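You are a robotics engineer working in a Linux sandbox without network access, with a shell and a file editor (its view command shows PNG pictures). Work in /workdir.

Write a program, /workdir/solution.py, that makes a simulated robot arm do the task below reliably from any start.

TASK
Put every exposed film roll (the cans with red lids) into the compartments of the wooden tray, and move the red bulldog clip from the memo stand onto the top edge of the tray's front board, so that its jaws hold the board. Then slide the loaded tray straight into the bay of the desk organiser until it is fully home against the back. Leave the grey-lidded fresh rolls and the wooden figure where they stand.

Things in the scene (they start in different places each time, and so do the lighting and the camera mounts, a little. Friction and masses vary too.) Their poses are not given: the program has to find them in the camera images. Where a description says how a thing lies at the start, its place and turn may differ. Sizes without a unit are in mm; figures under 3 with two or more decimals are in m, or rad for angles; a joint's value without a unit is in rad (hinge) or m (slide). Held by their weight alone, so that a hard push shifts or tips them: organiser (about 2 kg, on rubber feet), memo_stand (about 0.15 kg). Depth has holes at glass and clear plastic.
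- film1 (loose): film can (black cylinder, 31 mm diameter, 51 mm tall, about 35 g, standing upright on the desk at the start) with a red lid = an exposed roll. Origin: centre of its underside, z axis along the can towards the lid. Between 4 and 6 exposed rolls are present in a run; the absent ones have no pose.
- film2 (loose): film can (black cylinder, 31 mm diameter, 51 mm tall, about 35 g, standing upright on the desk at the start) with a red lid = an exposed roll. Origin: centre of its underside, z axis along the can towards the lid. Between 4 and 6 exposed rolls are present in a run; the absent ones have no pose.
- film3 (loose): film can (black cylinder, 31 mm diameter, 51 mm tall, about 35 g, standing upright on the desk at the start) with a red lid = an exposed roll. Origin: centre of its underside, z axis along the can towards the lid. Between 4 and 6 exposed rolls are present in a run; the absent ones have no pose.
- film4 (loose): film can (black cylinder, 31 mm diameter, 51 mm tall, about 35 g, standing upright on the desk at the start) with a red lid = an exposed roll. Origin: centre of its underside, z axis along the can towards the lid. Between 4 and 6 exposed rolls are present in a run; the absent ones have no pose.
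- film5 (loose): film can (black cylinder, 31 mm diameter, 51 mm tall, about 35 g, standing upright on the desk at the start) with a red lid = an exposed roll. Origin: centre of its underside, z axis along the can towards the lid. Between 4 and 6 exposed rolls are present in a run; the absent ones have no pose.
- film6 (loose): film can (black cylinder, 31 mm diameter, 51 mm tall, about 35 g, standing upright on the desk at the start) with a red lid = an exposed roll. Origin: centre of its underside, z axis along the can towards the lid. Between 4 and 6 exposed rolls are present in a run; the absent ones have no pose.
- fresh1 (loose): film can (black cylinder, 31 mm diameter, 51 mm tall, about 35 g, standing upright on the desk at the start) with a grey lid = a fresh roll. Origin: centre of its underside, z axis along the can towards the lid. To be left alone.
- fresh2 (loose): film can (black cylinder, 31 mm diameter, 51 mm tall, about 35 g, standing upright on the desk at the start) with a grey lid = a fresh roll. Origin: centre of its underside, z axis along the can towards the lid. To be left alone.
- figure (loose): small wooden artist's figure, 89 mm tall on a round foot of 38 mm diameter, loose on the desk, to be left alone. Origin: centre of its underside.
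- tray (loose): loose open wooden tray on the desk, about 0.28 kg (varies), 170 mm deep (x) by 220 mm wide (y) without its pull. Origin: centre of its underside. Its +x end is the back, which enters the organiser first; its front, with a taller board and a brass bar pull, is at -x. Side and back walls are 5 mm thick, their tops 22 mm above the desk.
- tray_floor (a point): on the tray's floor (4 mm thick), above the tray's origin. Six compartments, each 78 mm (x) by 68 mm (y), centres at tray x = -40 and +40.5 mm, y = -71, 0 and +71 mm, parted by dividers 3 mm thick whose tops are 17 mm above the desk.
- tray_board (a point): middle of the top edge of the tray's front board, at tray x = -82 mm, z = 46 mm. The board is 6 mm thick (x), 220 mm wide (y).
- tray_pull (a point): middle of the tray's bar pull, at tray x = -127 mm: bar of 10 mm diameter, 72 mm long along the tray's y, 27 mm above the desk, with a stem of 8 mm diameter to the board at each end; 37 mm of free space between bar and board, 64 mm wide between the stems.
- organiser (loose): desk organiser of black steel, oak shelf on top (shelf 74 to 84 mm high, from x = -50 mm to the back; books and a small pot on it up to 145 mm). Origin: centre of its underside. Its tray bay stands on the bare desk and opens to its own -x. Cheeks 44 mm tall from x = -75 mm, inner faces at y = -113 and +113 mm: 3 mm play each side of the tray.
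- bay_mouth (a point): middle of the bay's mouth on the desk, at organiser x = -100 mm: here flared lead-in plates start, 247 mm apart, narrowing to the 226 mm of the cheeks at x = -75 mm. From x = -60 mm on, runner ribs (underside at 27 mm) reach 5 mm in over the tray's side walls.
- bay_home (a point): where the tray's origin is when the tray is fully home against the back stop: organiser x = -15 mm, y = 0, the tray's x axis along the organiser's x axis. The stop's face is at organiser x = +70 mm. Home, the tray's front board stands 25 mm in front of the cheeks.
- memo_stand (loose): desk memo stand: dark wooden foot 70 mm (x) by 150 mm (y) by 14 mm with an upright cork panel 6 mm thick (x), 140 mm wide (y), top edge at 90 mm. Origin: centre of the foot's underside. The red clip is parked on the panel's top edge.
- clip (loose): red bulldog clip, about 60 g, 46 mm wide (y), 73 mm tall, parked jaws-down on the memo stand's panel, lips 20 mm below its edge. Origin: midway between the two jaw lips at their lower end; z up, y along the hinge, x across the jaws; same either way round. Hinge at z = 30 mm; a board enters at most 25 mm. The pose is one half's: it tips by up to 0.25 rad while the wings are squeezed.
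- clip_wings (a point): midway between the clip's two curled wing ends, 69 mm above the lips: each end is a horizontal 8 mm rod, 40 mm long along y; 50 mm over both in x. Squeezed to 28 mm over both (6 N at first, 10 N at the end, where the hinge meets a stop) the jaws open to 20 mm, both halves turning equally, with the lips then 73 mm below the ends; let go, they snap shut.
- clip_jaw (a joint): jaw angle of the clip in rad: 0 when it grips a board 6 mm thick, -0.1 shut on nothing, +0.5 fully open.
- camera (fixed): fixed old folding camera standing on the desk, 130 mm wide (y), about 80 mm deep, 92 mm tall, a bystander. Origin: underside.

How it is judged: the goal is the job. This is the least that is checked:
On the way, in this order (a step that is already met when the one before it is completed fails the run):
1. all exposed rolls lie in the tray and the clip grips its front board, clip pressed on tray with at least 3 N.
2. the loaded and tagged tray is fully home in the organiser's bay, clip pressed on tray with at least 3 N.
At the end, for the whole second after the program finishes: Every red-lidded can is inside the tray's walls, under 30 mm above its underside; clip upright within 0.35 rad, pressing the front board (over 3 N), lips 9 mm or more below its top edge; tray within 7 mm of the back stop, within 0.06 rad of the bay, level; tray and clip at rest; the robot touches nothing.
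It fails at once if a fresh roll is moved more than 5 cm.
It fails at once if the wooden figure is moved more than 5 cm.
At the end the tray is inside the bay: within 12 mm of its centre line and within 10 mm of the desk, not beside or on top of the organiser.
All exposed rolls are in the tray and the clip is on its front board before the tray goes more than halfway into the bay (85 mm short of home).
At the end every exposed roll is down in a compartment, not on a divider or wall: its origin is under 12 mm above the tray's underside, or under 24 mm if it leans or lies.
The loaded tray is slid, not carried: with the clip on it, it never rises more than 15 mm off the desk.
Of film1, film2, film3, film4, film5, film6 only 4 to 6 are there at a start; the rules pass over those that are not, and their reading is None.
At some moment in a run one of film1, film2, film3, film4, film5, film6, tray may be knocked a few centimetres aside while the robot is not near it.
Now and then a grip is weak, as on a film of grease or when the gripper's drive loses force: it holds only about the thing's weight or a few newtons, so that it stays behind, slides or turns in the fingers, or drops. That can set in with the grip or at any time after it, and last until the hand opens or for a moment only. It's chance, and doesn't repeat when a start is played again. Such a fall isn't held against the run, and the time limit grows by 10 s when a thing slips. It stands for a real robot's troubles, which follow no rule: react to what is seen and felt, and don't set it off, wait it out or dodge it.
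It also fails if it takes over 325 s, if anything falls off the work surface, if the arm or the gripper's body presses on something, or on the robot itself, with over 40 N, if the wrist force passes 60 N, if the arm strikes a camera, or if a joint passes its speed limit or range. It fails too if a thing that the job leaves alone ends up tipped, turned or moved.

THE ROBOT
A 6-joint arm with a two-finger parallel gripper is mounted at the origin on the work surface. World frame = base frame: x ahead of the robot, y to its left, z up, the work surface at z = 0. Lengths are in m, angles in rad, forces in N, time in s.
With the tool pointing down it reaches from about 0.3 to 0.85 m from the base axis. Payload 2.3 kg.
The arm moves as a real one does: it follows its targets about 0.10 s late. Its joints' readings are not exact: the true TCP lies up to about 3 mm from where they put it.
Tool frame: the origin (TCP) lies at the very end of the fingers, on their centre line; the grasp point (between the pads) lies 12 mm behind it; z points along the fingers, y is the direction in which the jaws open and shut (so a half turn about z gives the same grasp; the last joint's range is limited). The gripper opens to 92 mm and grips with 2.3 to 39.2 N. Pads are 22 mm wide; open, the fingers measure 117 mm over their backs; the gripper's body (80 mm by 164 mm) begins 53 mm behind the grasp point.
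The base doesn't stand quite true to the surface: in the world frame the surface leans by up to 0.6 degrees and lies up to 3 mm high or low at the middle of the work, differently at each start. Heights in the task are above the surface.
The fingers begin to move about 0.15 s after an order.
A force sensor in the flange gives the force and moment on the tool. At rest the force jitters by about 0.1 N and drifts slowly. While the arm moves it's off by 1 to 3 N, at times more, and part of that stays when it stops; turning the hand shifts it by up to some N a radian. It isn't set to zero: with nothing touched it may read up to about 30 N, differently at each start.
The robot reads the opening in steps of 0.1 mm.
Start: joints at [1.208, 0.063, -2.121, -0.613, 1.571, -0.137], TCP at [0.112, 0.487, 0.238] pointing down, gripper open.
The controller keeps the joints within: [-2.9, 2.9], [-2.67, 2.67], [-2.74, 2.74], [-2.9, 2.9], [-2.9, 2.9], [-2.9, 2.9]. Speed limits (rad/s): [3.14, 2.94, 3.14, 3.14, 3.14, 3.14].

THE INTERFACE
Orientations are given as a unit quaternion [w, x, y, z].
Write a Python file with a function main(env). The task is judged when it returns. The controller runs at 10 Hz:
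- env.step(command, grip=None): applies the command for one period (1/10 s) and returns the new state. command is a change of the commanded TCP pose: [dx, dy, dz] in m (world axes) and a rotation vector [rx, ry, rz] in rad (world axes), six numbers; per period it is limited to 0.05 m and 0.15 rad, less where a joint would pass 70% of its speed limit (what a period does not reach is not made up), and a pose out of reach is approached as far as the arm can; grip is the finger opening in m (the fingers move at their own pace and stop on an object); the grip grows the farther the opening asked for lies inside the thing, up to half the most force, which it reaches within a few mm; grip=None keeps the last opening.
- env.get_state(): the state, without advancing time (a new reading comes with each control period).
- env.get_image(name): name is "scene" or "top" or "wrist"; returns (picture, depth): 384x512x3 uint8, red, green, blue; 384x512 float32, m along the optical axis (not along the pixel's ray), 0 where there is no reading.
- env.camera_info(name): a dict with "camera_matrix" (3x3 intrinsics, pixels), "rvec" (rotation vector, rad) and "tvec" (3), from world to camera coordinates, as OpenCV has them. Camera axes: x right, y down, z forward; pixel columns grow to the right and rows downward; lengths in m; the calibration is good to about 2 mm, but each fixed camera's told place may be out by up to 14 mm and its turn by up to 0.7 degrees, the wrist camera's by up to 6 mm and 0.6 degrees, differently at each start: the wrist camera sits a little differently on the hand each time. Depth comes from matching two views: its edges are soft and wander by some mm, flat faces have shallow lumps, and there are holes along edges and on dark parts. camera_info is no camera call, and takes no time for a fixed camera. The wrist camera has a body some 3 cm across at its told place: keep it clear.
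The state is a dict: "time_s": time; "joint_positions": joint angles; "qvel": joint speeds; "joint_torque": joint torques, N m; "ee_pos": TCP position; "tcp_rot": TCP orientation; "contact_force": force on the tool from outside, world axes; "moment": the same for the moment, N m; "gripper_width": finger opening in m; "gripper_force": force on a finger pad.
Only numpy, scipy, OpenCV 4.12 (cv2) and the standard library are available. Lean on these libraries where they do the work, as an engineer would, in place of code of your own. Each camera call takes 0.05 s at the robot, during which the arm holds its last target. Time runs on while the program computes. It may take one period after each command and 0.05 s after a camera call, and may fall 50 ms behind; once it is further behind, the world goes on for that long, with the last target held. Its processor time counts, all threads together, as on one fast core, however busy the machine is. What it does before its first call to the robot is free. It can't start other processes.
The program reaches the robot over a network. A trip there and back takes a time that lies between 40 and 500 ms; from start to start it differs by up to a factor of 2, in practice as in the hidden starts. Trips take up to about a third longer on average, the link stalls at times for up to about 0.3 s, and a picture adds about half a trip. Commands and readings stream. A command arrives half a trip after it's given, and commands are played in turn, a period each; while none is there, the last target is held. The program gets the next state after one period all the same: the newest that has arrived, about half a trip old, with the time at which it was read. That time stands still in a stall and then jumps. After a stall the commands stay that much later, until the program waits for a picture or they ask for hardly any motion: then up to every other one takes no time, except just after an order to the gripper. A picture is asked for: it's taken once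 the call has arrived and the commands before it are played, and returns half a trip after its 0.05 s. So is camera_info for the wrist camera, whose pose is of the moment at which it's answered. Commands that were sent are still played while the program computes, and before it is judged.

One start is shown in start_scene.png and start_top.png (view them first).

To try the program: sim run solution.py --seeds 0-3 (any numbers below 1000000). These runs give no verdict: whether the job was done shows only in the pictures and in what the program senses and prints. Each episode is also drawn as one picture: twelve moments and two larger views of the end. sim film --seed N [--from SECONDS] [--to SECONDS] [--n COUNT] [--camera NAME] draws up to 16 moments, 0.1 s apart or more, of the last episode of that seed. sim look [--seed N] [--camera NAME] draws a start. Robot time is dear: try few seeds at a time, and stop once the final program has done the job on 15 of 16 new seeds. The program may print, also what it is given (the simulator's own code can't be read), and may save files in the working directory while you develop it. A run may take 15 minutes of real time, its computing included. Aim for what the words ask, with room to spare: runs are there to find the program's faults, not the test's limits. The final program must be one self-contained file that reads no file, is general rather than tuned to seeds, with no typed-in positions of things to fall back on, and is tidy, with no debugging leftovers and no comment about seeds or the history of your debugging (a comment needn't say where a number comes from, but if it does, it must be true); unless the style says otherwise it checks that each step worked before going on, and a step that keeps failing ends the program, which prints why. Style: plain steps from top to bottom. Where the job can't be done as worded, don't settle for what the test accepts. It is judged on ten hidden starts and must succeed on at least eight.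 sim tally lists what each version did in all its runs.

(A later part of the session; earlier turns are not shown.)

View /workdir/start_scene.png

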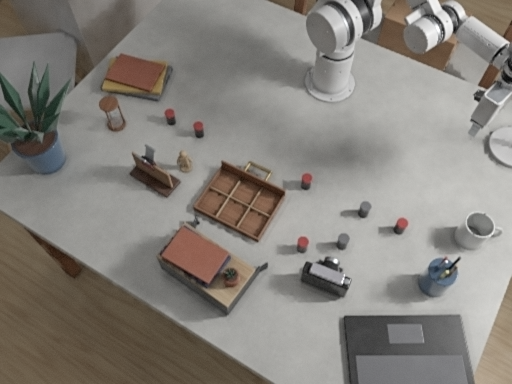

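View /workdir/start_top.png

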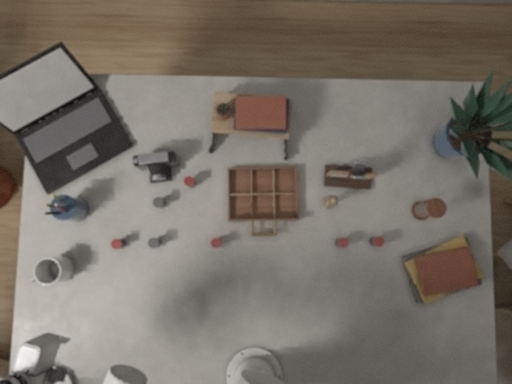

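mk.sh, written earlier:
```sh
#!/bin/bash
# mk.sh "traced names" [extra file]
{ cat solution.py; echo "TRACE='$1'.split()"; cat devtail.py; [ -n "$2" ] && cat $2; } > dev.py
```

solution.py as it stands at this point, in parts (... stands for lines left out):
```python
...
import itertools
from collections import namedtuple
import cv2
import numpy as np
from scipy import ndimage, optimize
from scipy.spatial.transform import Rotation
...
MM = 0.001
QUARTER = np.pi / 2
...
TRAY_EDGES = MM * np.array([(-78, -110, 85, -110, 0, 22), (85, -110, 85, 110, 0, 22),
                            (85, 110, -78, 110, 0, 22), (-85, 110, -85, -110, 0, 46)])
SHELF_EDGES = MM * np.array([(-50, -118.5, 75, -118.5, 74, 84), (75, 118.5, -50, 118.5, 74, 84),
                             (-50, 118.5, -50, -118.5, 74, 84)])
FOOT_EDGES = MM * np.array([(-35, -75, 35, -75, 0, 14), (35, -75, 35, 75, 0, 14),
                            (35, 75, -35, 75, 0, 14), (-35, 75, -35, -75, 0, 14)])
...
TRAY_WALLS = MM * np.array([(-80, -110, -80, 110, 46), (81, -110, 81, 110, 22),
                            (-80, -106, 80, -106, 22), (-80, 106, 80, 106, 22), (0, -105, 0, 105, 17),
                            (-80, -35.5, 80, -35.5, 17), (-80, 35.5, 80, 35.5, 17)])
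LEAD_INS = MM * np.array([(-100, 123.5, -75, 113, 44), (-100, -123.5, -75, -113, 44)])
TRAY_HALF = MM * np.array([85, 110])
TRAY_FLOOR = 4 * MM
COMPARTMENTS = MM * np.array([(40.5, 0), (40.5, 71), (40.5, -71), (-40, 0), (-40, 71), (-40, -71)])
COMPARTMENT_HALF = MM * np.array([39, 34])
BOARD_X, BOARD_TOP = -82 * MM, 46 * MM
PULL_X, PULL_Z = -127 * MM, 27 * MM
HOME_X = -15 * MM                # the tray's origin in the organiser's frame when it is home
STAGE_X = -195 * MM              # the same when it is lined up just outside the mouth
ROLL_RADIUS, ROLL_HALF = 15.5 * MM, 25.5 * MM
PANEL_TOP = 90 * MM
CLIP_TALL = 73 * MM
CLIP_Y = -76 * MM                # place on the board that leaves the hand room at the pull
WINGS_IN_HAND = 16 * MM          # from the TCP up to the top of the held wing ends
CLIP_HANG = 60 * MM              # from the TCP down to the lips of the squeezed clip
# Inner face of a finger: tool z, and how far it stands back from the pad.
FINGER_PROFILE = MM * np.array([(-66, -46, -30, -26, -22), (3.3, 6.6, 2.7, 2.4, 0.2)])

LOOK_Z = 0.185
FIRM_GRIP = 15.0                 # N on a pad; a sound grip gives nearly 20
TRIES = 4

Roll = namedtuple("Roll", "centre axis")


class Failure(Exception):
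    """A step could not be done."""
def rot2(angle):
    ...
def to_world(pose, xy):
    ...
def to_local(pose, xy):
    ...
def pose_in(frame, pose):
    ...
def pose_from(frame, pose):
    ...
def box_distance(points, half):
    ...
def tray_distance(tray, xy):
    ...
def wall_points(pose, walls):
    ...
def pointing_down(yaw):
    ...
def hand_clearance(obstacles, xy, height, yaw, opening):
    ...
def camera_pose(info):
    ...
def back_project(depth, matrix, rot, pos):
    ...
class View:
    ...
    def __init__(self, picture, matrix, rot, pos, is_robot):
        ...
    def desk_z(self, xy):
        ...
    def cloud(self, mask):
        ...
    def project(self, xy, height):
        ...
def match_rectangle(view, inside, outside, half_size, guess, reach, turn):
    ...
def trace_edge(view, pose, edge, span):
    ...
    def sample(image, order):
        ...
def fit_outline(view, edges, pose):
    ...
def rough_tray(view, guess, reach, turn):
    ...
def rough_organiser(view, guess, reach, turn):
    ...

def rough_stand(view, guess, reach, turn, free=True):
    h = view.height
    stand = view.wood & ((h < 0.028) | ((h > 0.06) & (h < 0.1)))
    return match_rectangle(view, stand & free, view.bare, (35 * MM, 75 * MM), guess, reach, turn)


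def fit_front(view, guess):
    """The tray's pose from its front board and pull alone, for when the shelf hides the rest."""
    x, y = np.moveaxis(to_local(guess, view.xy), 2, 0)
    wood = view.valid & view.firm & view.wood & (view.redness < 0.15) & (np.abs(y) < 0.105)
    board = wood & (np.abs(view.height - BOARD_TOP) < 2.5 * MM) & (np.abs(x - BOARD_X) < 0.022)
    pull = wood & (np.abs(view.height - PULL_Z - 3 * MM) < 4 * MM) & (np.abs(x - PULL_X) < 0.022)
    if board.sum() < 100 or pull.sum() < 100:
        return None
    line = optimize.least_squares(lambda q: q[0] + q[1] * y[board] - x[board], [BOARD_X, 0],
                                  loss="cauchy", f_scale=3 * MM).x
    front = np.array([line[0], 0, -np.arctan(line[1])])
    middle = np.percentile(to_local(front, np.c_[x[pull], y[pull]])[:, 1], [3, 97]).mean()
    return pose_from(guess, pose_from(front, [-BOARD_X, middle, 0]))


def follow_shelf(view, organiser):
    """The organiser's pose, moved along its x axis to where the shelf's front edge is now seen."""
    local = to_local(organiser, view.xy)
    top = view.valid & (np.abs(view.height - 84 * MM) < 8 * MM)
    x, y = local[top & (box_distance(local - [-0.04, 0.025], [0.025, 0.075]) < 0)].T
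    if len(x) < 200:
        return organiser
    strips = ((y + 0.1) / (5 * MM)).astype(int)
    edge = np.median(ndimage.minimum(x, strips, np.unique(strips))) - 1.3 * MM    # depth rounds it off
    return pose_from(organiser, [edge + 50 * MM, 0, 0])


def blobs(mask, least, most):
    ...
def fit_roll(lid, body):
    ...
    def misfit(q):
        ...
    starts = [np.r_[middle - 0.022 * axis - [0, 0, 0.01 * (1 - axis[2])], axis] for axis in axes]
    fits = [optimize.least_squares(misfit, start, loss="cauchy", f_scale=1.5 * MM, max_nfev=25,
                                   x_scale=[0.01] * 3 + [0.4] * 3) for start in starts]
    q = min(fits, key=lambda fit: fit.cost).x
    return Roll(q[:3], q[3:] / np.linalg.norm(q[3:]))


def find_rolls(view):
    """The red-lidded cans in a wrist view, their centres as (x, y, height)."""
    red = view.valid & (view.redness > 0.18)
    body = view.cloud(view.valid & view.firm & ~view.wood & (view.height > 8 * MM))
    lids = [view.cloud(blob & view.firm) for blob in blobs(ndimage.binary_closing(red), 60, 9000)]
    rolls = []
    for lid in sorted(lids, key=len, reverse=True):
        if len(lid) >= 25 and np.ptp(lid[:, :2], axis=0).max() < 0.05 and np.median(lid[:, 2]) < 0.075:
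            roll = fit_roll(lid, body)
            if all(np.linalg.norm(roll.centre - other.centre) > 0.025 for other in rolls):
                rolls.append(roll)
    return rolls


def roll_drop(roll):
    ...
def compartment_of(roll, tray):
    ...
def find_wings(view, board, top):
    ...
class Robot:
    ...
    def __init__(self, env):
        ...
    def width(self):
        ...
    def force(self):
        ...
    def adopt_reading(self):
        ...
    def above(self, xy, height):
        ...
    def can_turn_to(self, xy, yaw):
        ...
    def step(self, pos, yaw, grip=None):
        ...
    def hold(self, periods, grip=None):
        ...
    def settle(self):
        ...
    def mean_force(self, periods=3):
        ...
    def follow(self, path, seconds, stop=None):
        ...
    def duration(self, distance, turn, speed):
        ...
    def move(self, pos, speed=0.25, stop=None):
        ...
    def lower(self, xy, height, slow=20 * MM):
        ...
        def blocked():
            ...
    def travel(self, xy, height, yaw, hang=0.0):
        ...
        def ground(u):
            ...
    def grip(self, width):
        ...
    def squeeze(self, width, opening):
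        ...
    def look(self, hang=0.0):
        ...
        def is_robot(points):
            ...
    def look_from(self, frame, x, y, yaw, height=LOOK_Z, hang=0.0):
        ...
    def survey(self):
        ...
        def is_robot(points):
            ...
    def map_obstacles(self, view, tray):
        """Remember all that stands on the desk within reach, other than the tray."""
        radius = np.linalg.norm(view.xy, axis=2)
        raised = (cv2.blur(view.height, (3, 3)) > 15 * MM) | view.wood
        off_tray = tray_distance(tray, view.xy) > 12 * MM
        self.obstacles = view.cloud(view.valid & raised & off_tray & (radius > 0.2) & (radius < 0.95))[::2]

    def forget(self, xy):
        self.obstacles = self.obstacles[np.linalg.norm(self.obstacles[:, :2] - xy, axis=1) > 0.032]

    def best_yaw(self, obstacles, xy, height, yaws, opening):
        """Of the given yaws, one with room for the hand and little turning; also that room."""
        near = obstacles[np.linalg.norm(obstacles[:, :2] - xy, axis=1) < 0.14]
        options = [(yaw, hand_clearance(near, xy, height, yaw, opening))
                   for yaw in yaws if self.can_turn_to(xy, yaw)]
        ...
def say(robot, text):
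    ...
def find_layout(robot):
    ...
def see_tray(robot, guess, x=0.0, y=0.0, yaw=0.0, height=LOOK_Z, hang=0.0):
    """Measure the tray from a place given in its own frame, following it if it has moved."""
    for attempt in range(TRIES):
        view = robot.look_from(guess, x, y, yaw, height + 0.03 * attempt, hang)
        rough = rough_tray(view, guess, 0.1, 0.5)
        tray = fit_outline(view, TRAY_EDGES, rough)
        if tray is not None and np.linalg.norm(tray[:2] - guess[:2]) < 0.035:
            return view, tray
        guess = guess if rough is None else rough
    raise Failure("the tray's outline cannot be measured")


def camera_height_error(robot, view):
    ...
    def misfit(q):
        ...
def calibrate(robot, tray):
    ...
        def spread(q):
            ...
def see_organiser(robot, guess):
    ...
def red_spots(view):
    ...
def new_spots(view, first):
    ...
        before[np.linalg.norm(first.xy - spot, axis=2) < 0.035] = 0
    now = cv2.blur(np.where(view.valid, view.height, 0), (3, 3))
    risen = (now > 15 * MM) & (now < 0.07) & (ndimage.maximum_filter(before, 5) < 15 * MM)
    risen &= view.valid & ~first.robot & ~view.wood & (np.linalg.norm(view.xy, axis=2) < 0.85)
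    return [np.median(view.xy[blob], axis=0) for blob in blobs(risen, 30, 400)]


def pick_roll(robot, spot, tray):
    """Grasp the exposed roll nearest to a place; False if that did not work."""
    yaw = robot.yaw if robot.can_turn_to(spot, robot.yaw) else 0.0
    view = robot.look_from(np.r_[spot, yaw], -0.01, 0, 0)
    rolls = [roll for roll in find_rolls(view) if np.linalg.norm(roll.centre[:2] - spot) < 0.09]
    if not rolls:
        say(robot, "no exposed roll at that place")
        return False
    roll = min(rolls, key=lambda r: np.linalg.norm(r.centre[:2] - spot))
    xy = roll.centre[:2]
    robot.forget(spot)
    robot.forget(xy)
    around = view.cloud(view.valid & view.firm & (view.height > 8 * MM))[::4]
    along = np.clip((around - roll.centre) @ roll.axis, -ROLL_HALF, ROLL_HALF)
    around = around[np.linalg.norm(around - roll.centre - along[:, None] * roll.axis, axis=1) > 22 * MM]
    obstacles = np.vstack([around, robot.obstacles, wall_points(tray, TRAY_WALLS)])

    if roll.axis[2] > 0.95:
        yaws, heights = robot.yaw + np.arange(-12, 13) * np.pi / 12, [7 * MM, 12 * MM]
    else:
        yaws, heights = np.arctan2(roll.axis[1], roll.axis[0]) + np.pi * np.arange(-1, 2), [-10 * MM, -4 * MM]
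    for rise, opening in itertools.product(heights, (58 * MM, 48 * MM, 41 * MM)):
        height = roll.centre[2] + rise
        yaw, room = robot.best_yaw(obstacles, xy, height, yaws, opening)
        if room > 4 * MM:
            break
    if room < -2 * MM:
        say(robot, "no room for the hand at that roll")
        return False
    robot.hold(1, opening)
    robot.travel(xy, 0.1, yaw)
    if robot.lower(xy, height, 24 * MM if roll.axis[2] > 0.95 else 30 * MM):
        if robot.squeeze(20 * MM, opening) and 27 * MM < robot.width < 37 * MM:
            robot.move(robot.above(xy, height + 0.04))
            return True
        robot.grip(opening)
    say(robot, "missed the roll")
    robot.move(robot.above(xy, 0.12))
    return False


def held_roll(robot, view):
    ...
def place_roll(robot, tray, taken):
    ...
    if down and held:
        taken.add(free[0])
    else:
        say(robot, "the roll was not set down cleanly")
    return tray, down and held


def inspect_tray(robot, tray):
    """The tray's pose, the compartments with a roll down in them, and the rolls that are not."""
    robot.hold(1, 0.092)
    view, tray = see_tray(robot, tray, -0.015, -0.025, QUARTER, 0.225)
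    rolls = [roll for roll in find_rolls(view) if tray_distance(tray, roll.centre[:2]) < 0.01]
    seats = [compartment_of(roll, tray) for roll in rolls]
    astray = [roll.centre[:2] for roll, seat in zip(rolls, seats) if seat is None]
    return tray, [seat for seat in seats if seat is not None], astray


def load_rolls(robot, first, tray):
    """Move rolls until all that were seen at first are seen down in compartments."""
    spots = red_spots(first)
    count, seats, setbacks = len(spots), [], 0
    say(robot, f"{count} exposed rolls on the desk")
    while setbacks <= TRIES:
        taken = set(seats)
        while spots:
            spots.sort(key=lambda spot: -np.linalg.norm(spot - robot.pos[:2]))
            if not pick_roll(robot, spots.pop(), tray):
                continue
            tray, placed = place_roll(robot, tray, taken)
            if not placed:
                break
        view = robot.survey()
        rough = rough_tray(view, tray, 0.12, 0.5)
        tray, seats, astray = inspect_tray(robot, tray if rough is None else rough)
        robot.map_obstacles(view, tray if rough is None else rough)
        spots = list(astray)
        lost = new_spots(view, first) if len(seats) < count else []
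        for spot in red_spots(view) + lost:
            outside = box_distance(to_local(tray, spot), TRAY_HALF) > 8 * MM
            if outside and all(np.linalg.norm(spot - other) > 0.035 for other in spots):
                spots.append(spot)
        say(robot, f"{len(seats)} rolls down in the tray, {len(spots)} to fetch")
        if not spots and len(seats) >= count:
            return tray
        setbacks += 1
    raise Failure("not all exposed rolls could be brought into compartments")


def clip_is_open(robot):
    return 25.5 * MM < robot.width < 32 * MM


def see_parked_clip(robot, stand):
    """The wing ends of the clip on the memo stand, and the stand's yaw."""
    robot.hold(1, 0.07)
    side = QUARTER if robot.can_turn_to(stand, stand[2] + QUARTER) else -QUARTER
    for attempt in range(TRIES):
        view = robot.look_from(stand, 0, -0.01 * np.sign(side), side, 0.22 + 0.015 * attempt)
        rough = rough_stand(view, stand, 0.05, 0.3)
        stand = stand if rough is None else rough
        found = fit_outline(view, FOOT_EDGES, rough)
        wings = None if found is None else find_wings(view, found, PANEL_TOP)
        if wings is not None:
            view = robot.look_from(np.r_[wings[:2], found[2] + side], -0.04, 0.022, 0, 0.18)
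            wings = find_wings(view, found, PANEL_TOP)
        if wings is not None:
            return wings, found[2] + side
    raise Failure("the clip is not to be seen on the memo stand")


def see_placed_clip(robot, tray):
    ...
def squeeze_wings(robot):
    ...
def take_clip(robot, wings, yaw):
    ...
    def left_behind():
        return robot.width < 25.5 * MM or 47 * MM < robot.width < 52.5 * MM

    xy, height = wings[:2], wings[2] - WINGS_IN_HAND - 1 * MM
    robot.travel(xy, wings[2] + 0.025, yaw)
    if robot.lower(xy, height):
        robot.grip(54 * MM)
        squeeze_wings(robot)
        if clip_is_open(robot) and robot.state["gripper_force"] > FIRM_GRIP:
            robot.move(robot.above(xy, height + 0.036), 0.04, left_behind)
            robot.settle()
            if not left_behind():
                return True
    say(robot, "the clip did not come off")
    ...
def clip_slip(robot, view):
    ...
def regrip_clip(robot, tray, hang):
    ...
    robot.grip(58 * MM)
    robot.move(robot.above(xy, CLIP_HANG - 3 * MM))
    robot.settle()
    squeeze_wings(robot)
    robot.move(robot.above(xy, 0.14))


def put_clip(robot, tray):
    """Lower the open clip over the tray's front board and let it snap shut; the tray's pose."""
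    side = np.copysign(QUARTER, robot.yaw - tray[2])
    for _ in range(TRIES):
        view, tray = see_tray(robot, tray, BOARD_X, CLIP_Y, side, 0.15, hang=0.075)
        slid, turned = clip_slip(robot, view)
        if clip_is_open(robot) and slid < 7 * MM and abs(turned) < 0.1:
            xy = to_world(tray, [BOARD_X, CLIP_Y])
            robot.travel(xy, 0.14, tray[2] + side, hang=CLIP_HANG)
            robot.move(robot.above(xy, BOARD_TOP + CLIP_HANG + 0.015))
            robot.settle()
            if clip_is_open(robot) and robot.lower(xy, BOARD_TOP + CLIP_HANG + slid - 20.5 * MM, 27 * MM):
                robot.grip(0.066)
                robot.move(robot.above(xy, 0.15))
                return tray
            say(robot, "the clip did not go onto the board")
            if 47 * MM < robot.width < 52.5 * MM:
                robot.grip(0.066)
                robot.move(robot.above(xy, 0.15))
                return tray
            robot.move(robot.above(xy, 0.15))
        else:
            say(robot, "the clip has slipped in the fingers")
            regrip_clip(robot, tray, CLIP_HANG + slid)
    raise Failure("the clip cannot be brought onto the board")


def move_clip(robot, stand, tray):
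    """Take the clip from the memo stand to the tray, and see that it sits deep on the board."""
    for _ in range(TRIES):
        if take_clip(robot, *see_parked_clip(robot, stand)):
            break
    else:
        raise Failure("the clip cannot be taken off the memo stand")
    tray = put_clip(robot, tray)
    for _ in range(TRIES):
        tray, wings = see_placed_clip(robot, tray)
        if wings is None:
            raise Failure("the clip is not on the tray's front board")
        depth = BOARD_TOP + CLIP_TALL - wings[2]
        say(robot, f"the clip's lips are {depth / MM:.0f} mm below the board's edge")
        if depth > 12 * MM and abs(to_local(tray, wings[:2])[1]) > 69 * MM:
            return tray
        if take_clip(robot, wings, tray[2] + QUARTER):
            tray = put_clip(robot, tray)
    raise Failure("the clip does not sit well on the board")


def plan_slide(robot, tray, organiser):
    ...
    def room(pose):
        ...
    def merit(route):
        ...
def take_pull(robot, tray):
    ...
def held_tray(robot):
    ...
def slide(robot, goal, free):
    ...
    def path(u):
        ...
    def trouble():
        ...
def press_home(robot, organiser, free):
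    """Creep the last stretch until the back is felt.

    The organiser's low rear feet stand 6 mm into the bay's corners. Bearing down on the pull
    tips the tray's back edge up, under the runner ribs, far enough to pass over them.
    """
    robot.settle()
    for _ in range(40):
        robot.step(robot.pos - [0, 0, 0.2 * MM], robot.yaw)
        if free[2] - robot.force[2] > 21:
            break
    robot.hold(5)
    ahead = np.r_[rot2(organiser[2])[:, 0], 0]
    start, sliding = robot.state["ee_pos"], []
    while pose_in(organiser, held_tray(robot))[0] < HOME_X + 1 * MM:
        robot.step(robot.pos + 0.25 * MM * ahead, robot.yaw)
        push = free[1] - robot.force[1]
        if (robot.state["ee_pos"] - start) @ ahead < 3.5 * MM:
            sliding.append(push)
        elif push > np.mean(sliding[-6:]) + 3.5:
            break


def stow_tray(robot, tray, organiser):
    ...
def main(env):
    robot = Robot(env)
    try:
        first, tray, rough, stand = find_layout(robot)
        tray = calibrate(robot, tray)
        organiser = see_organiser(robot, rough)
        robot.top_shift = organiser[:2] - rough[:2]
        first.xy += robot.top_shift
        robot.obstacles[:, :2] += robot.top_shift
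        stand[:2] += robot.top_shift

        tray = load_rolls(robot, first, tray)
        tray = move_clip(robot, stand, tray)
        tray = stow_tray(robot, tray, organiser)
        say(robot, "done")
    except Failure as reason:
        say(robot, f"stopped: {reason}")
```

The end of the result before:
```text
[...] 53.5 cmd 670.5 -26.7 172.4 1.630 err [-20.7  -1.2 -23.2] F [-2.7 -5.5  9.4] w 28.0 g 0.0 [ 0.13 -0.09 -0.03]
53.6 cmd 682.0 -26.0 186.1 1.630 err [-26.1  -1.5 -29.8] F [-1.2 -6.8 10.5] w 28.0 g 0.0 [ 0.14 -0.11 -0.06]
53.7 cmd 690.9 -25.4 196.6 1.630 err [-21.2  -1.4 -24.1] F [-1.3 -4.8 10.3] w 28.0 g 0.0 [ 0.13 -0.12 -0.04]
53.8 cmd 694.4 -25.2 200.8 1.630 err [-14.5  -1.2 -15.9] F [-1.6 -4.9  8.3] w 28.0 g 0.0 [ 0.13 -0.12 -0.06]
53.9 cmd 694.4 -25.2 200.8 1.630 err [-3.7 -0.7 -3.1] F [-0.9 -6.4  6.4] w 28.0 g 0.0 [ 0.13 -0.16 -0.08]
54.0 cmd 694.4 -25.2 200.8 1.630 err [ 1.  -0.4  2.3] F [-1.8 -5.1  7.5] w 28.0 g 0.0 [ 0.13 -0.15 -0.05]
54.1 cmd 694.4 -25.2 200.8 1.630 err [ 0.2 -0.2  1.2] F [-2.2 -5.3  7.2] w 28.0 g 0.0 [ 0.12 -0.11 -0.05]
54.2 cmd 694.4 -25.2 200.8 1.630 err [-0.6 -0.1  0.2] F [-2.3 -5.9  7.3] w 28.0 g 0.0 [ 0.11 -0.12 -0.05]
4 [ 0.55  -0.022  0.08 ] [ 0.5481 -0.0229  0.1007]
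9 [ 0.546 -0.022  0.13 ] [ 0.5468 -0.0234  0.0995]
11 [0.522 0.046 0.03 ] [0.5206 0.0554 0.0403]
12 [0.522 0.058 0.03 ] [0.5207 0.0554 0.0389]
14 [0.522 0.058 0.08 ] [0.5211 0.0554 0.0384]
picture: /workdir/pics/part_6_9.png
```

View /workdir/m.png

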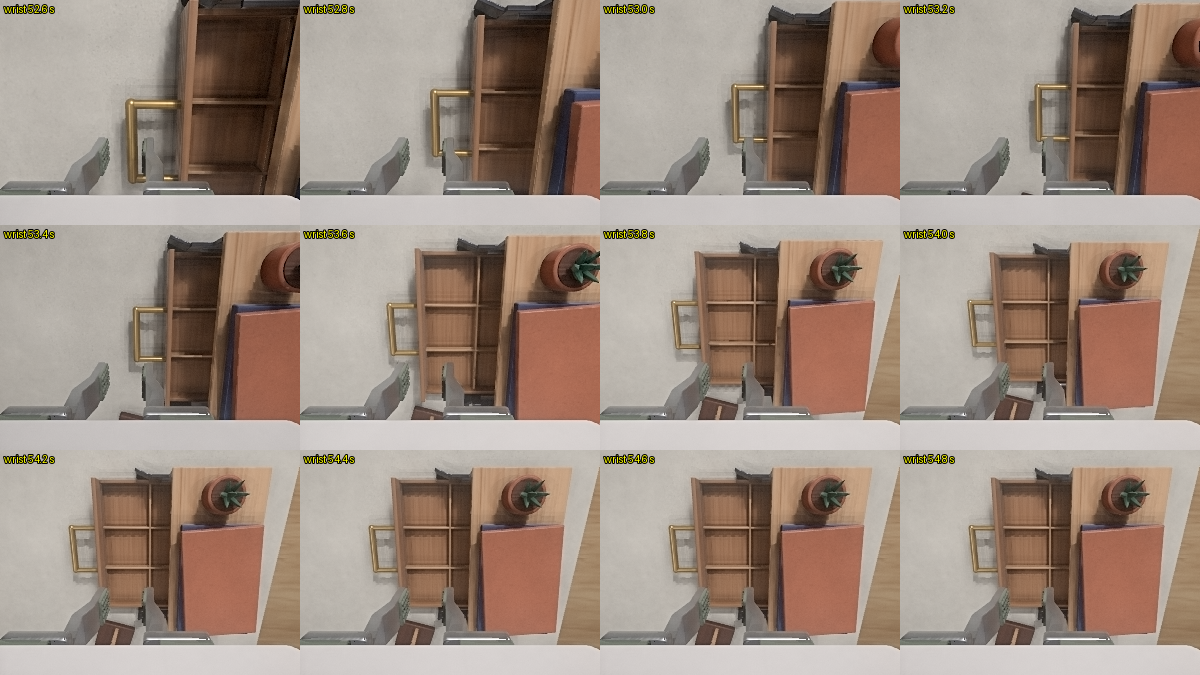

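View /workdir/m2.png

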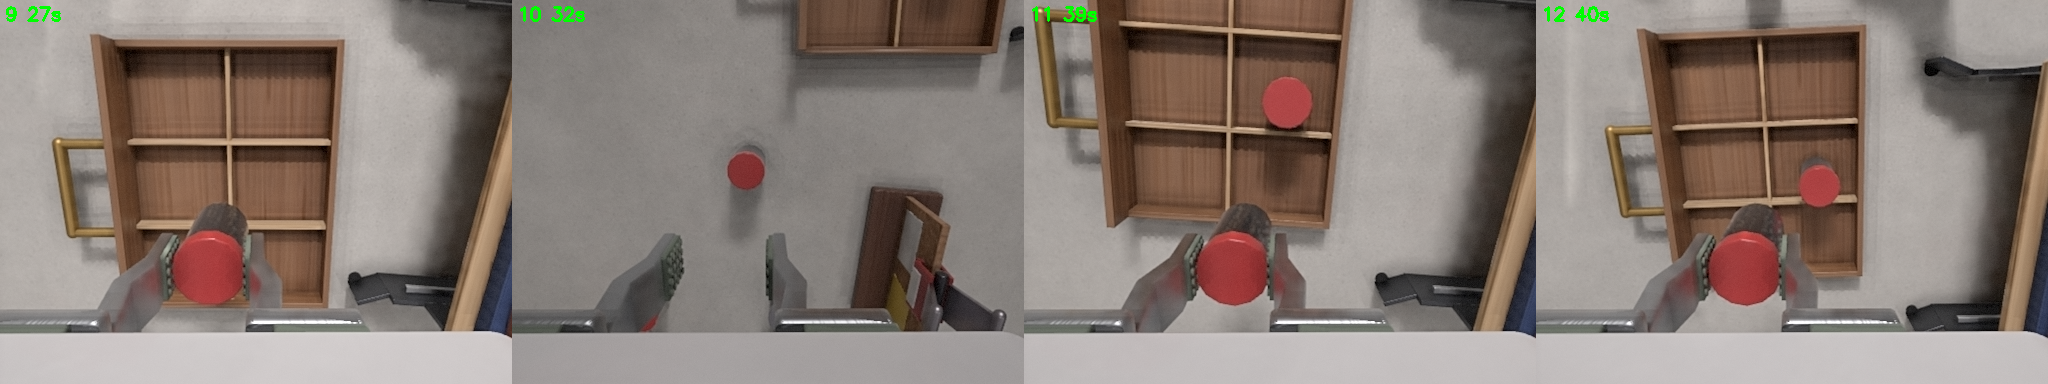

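```bash
cd /workdir; cat > ed.py <<'E'
s=open('/workdir/solution.py').read()
def rep(a,b):
    global s
    assert s.count(a)==1,(s.count(a),a)
    s=s.replace(a,b)
def between(a,b,new):
    global s
    i=s.index(a);j=s.index(b,i) if b else len(s);s=s[:i]+new+s[j:]
def save(): open('/workdir/solution.py','w').write(s)
E
python3 - <<'E'
from ed import *
between("def fit_front","def follow_shelf",'''def fit_front(view, guess):
    """The tray's pose from its front board and pull alone, for when the shelf hides the rest."""
    wood = view.valid & view.firm & view.wood & (view.redness < 0.15)
    local, height = to_local(guess, view.xy[wood]), view.height[wood]
    x, y = local[(np.abs(height - BOARD_TOP) < 2.5 * MM) & (box_distance(local + [0.1, 0], [0.11, 0.1]) < 0)].T
    if len(x) < 100:
        return None
    line = optimize.least_squares(lambda q: q[0] + q[1] * y - x, [np.median(x), 0],
                                  loss="cauchy", f_scale=3 * MM).x
    tray = pose_from(np.array([line[0], 0, -np.arctan(line[1])]), [-BOARD_X, 0, 0])
    x, y = to_local(tray, local[np.abs(height - PULL_Z - 3 * MM) < 4 * MM]).T
    bar = y[(np.abs(x - PULL_X) < 0.012) & (np.abs(y) < 0.11)]
    if len(bar) < 100:
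        return None
    return pose_from(guess, pose_from(tray, [0, np.percentile(bar, [3, 97]).mean(), 0]))


''')
rep("rough_tray(view, guess, 0.1, 0.5)","rough_tray(view, guess, KNOCK, 0.6)")
rep("rough_tray(view, tray, 0.12, 0.5)","rough_tray(view, tray, KNOCK, 0.6)")
rep("np.linalg.norm(roll.centre[:2] - spot) < 0.09]","np.linalg.norm(roll.centre[:2] - spot) < KNOCK]")
rep("LOOK_Z = 0.185\n","LOOK_Z = 0.185\nKNOCK = 0.13                     # how far from its last place a thing is looked for\n")
rep('''            if not left_behind():
                return True''','''            if not left_behind():
                robot.forget(xy, 0.05, above=PANEL_TOP)
                return True''')
rep('''    def forget(self, xy):
        self.obstacles = self.obstacles[np.linalg.norm(self.obstacles[:, :2] - xy, axis=1) > 0.032]
''','''    def forget(self, xy, radius=0.032, above=-1.0):
        gone = (np.linalg.norm(self.obstacles[:, :2] - xy, axis=1) < radius) & (self.obstacles[:, 2] > above)
        self.obstacles = self.obstacles[~gone]
''')
rep('''"""Remember all that stands on the desk within reach, other than the tray."""''','''"""Remember all that stands on the desk within reach, other than the tray and its rolls."""''')
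rep("off_tray = tray_distance(tray, view.xy) > 12 * MM","off_tray = (tray_distance(tray, view.xy) > 12 * MM) | (view.height > 0.075)")
rep('''                robot.grip(0.066)
                robot.move(robot.above(xy, 0.15))
                return tray
            say(robot, "the clip did not go onto the board")
            if 47 * MM < robot.width < 52.5 * MM:
                robot.grip(0.066)
                robot.move(robot.above(xy, 0.15))
                return tray
            robot.move(robot.above(xy, 0.15))
''','''XX''') if 0 else None
between("def put_clip","def move_clip",'''def put_clip(robot, tray):
    """Lower the open clip over the tray's front board and let it snap shut; the tray's pose."""
    side = np.copysign(QUARTER, robot.yaw - tray[2])
    for _ in range(TRIES):
        view, tray = see_tray(robot, tray, BOARD_X, CLIP_Y, side, 0.15, hang=0.075)
        slid, turned = clip_slip(robot, view)
        if not clip_is_open(robot) or slid > 7 * MM or abs(turned) > 0.1:
            say(robot, "the clip has slipped in the fingers")
            regrip_clip(robot, tray, CLIP_HANG + slid)
            continue
        xy, height = to_world(tray, [BOARD_X, CLIP_Y]), BOARD_TOP + CLIP_HANG + slid
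        robot.travel(xy, 0.14, tray[2] + side, hang=CLIP_HANG)
        robot.move(robot.above(xy, height + 8 * MM))
        robot.settle()
        down = clip_is_open(robot) and robot.lower(xy, height - 20 * MM, 28 * MM)
        if down or clip_holds_board(robot):
            robot.hold(2, 0.066)
            robot.move(robot.pos - [0, 0, 3 * MM])      # the lips draw up as the wings spread
            robot.grip(0.066)
            robot.move(robot.above(xy, 0.15))
            return tray
        say(robot, "the clip did not go onto the board")
        robot.move(robot.above(xy, 0.15))
    raise Failure("the clip cannot be brought onto the board")


''')
rep('''def see_parked_clip''','''def clip_holds_board(robot):
    return 47 * MM < robot.width < 52.5 * MM


def see_parked_clip''')
rep("return robot.width < 25.5 * MM or 47 * MM < robot.width < 52.5 * MM","return robot.width < 25.5 * MM or clip_holds_board(robot)")
rep("@ ahead < 3.5 * MM","@ ahead < 2 * MM")
rep('''def find_rolls(view):
    """The red-lidded cans in a wrist view, their centres as (x, y, height)."""
    red = view.valid & (view.redness > 0.18)
''','''def find_rolls(view, clip):
    """The red-lidded cans in a wrist view, centres as (x, y, height); the clip is red too."""
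    red = view.valid & (view.redness > 0.18)
    if clip is not None:
        red &= box_distance(to_local(clip, view.xy), [15 * MM, 30 * MM]) > 0
''')
rep("def pick_roll(robot, spot, tray):","def pick_roll(robot, spot, tray, clipped):")
rep("    rolls = [roll for roll in find_rolls(view) if np","    rolls = find_rolls(view, pose_from(tray, [BOARD_X, CLIP_Y, 0]) if clipped else None)\n    rolls = [roll for roll in rolls if np")
rep("def inspect_tray(robot, tray):","def inspect_tray(robot, tray, clipped):")
rep("    rolls = [roll for roll in find_rolls(view) if tray","    rolls = find_rolls(view, pose_from(tray, [BOARD_X, CLIP_Y, 0]) if clipped else None)\n    rolls = [roll for roll in rolls if tray")
rep("pick_roll(robot, spots.pop(), tray)","pick_roll(robot, spots.pop(), tray, clipped)")
rep("inspect_tray(robot, tray if rough is None else rough)","inspect_tray(robot, tray if rough is None else rough, clipped)")
rep('''def load_rolls(robot, first, tray):
    """Move rolls until all that were seen at first are seen down in compartments."""
    spots = red_spots(first)
    count, seats, setbacks = len(spots), [], 0
    say(robot, f"{count} exposed rolls on the desk")
    while setbacks <= TRIES:
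''','''def load_rolls(robot, first, tray, spots, clipped=False):
    """Fetch rolls, beginning at the given places, until all those in the first view are seen seated."""
    count, seats = len(red_spots(first)), []
    for _ in range(TRIES + 1):
''')
rep("        setbacks += 1\n","")
rep("outside = box_distance(to_local(tray, spot), TRAY_HALF) > 8 * MM","outside = box_distance(to_local(tray, spot), TRAY_HALF) > 12 * MM")
rep('''        tray = load_rolls(robot, first, tray)
        tray = move_clip(robot, stand, tray)
''','''        loaded = load_rolls(robot, first, tray, red_spots(first))
        tray = move_clip(robot, stand, loaded)
        if np.linalg.norm(tray[:2] - loaded[:2]) > 8 * MM:
            say(robot, "the tray has been knocked; checking the rolls again")
            tray = load_rolls(robot, first, tray, [], clipped=True)
''')
save()
E
cat > x3.py <<'E'
# forced troubles: DROPS = carry numbers at which the hand opens on the way
_place=place_roll;N=[0];_travel=Robot.travel
def place_roll(robot,tray,taken):
    N[0]+=1
    if N[0] in DROPS:
        st=Robot.step;c=[0]
        def s2(self,pos,yaw,grip=None):
            d=np.linalg.norm(pos[:2]-tray[:2])
            if c[0]==0 and d<DROPS[N[0]]: grip=.045;c[0]=1;print('  DROP',self.state['time_s'])
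            elif 0<c[0]<5: c[0]+=1;grip=.02 if c[0]==5 else grip
            st(self,pos,yaw,grip)
        Robot.step=s2
        try: return _place(robot,tray,taken)
        finally: Robot.step=st
    return _place(robot,tray,taken)
_put=put_clip;M=[0]
def put_clip(robot,tray):
    M[0]+=1
    if M[0]==1 and SHUT:
        global clip_is_open
        o=clip_is_open;r=regrip_clip;robot.hold(5,.0525)
    return _put(robot,tray)
E
(echo "DROPS={1:.26,3:.012};SHUT=True"; cat x3.py) > x3a.py; ./mk.sh "held_roll find_rolls clip_slip new_spots red_spots" x3a.py; sim run dev.py --seeds 5
```

```text
seed 5: ran (198.95 s, 4.17 s of it while the program computed)
  peaks (forces smoothed over 0.04 s; joint_speed as a share of its limit): {'wrist_N': 28.47, 'joint_speed': 0.41}
  printed:
          . red_spots 7 17.1 [array([0.4379, 0.4581]), array([ 0.4206, -0.3644]), array([0.4018, 0.1748]), array([0.3904, 0.3424])]
          . red_spots 7 17.1 [array([0.4379, 0.4581]), array([ 0.4206, -0.3644]), array([0.4018, 0.1748]), array([0.3904, 0.3424])]
          . find_rolls 8 19.4 [Roll(centre=array([0.4064, 0.17  , 0.0257]), axis=array([0., 0., 1.]))]
      DROP 24.075
          . held_roll 9 26.0 None
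      26.3 s  the roll slipped out of the hand
          . find_rolls 11 33.6 []
          . red_spots 11 33.6 [array([0.4379, 0.4581]), array([ 0.4206, -0.3644]), array([0.4018, 0.1748]), array([0.3904, 0.3424])]
          . new_spots 11 33.6 [array([0.358 , 0.1662])]
          . red_spots 11 33.6 [array([0.4377, 0.4587]), array([ 0.4204, -0.3637]), array([0.3904, 0.3432])]
      33.9 s  0 rolls down in the tray, 4 to fetch
          . find_rolls 12 35.6 [Roll(centre=array([0.3568, 0.1566, 0.0152]), axis=array([-0.9736, -0.2271,  0.0242]))]
          . held_roll 13 43.5 None
      43.8 s  the roll slipped out of the hand
          . find_rolls 15 51.3 [Roll(centre=array([0.3802, 0.1617, 0.0154]), axis=array([-0.9723, -0.2318,  0.03  ]))]
          . red_spots 15 51.3 [array([0.4379, 0.4581]), array([ 0.4206, -0.3644]), array([0.4018, 0.1748]), array([0.3904, 0.3424])]
          . new_spots 15 51.3 [array([0.383 , 0.1716])]
          . red_spots 15 51.3 [array([0.4377, 0.4578]), array([ 0.4204, -0.3638]), array([0.3904, 0.3427])]
      51.5 s  0 rolls down in the tray, 4 to fetch
          . find_rolls 16 53.2 [Roll(centre=array([0.3814, 0.1623, 0.0152]), axis=array([-0.9728, -0.2315,  0.0121]))]
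      DROP 60.4583
          . held_roll 18 62.5 None
      62.7 s  the roll slipped out of the hand
          . find_rolls 20 70.7 [Roll(centre=array([ 0.5255, -0.0709,  0.019 ]), axis=array([-0.875 ,  0.4839,  0.0162]))]
          . red_spots 20 70.7 [array([0.4379, 0.4581]), array([ 0.4206, -0.3644]), array([0.4018, 0.1748]), array([0.3904, 0.3424])]
          . new_spots 20 70.7 [array([ 0.5248, -0.0664])]
          . red_spots 20 70.7 [array([ 0.5006, -0.0573]), array([0.4377, 0.459 ]), array([ 0.4204, -0.3644]), array([0.3927, 0.3433])]
      71.0 s  1 rolls down in the tray, 3 to fetch
          . find_rolls 21 73.0 [Roll(centre=array([ 0.4294, -0.3688,  0.0256]), axis=array([0., 0., 1.])), Roll(centre=array([ 0.564 , -0.367 , -0.0117]), axis=array([0.0194, 0.0085, 0.9998])), Roll(centre=array([ 0.5723, -0.3206,  0.0218]), axis=array([-0.1288, -0.6357, -0.7611]))]
          . held_roll 22 83.4 Roll(centre=array([ 0.0013, -0.0003, -0.0072]), axis=array([0., 0., 1.]))
          . find_rolls 23 90.7 [Roll(centre=array([0.4361, 0.4499, 0.0259]), axis=array([0., 0., 1.])), Roll(centre=array([0.3915, 0.3365, 0.0257]), axis=array([0., 0., 1.]))]
          . held_roll 24 98.7 Roll(centre=array([ 0.0007, -0.0004, -0.007 ]), axis=array([0., 0., 1.]))
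          . find_rolls 25 106.2 [Roll(centre=array([0.4371, 0.4517, 0.0259]), axis=array([0., 0., 1.]))]
          . held_roll 26 115.0 Roll(centre=array([ 0.0013, -0.0004, -0.0071]), axis=array([0., 0., 1.]))
          . find_rolls 28 128.2 [Roll(centre=array([ 0.6253, -0.0235,  0.0299]), axis=array([0., 0., 1.])), Roll(centre=array([ 0.5918, -0.0858,  0.0297]), axis=array([0., 0., 1.])), Roll(centre=array([ 0.5613, -0.1463,  0.0299]), axis=array([0., 0., 1.])), Roll(centre=array([ 0.5256, -0.071 ,  0.019 ]), axis=array([-0.8681,  0.4963,  0.008 ]))]
          . red_spots 28 128.2 [array([ 0.627 , -0.0189]), array([ 0.5876, -0.0825]), array([ 0.5554, -0.144 ]), array([ 0.5004, -0.0572])]
     128.5 s  4 rolls down in the tray, 0 to fetch
          . clip_slip 31 140.2 (np.float64(-0.00022030384142926462), np.float64(-0.0008888420076257736))
     140.5 s  the clip has slipped in the fingers
          . clip_slip 32 148.2 (np.float64(0.003265005298533458), np.float64(-0.0038031964338351505))
     154.3 s  the clip's lips are 15 mm below the board's edge
     154.3 s  tray 198.2 mm short of home, -95.5 mm aside, turned -0.456 rad
     162.6 s  the tray jammed or twisted in the fingers
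     165.6 s  tray 209.0 mm short of home, -21.1 mm aside, turned -0.104 rad
     174.4 s  tray 199.4 mm short of home, -1.9 mm aside, turned -0.016 rad
     197.5 s  tray -0.1 mm short of home, 1.3 mm aside, turned 0.004 rad
     197.5 s  done
    log b79343
seed 5 drawn, picture: /workdir/pics/film_24_5.png
1 run
```

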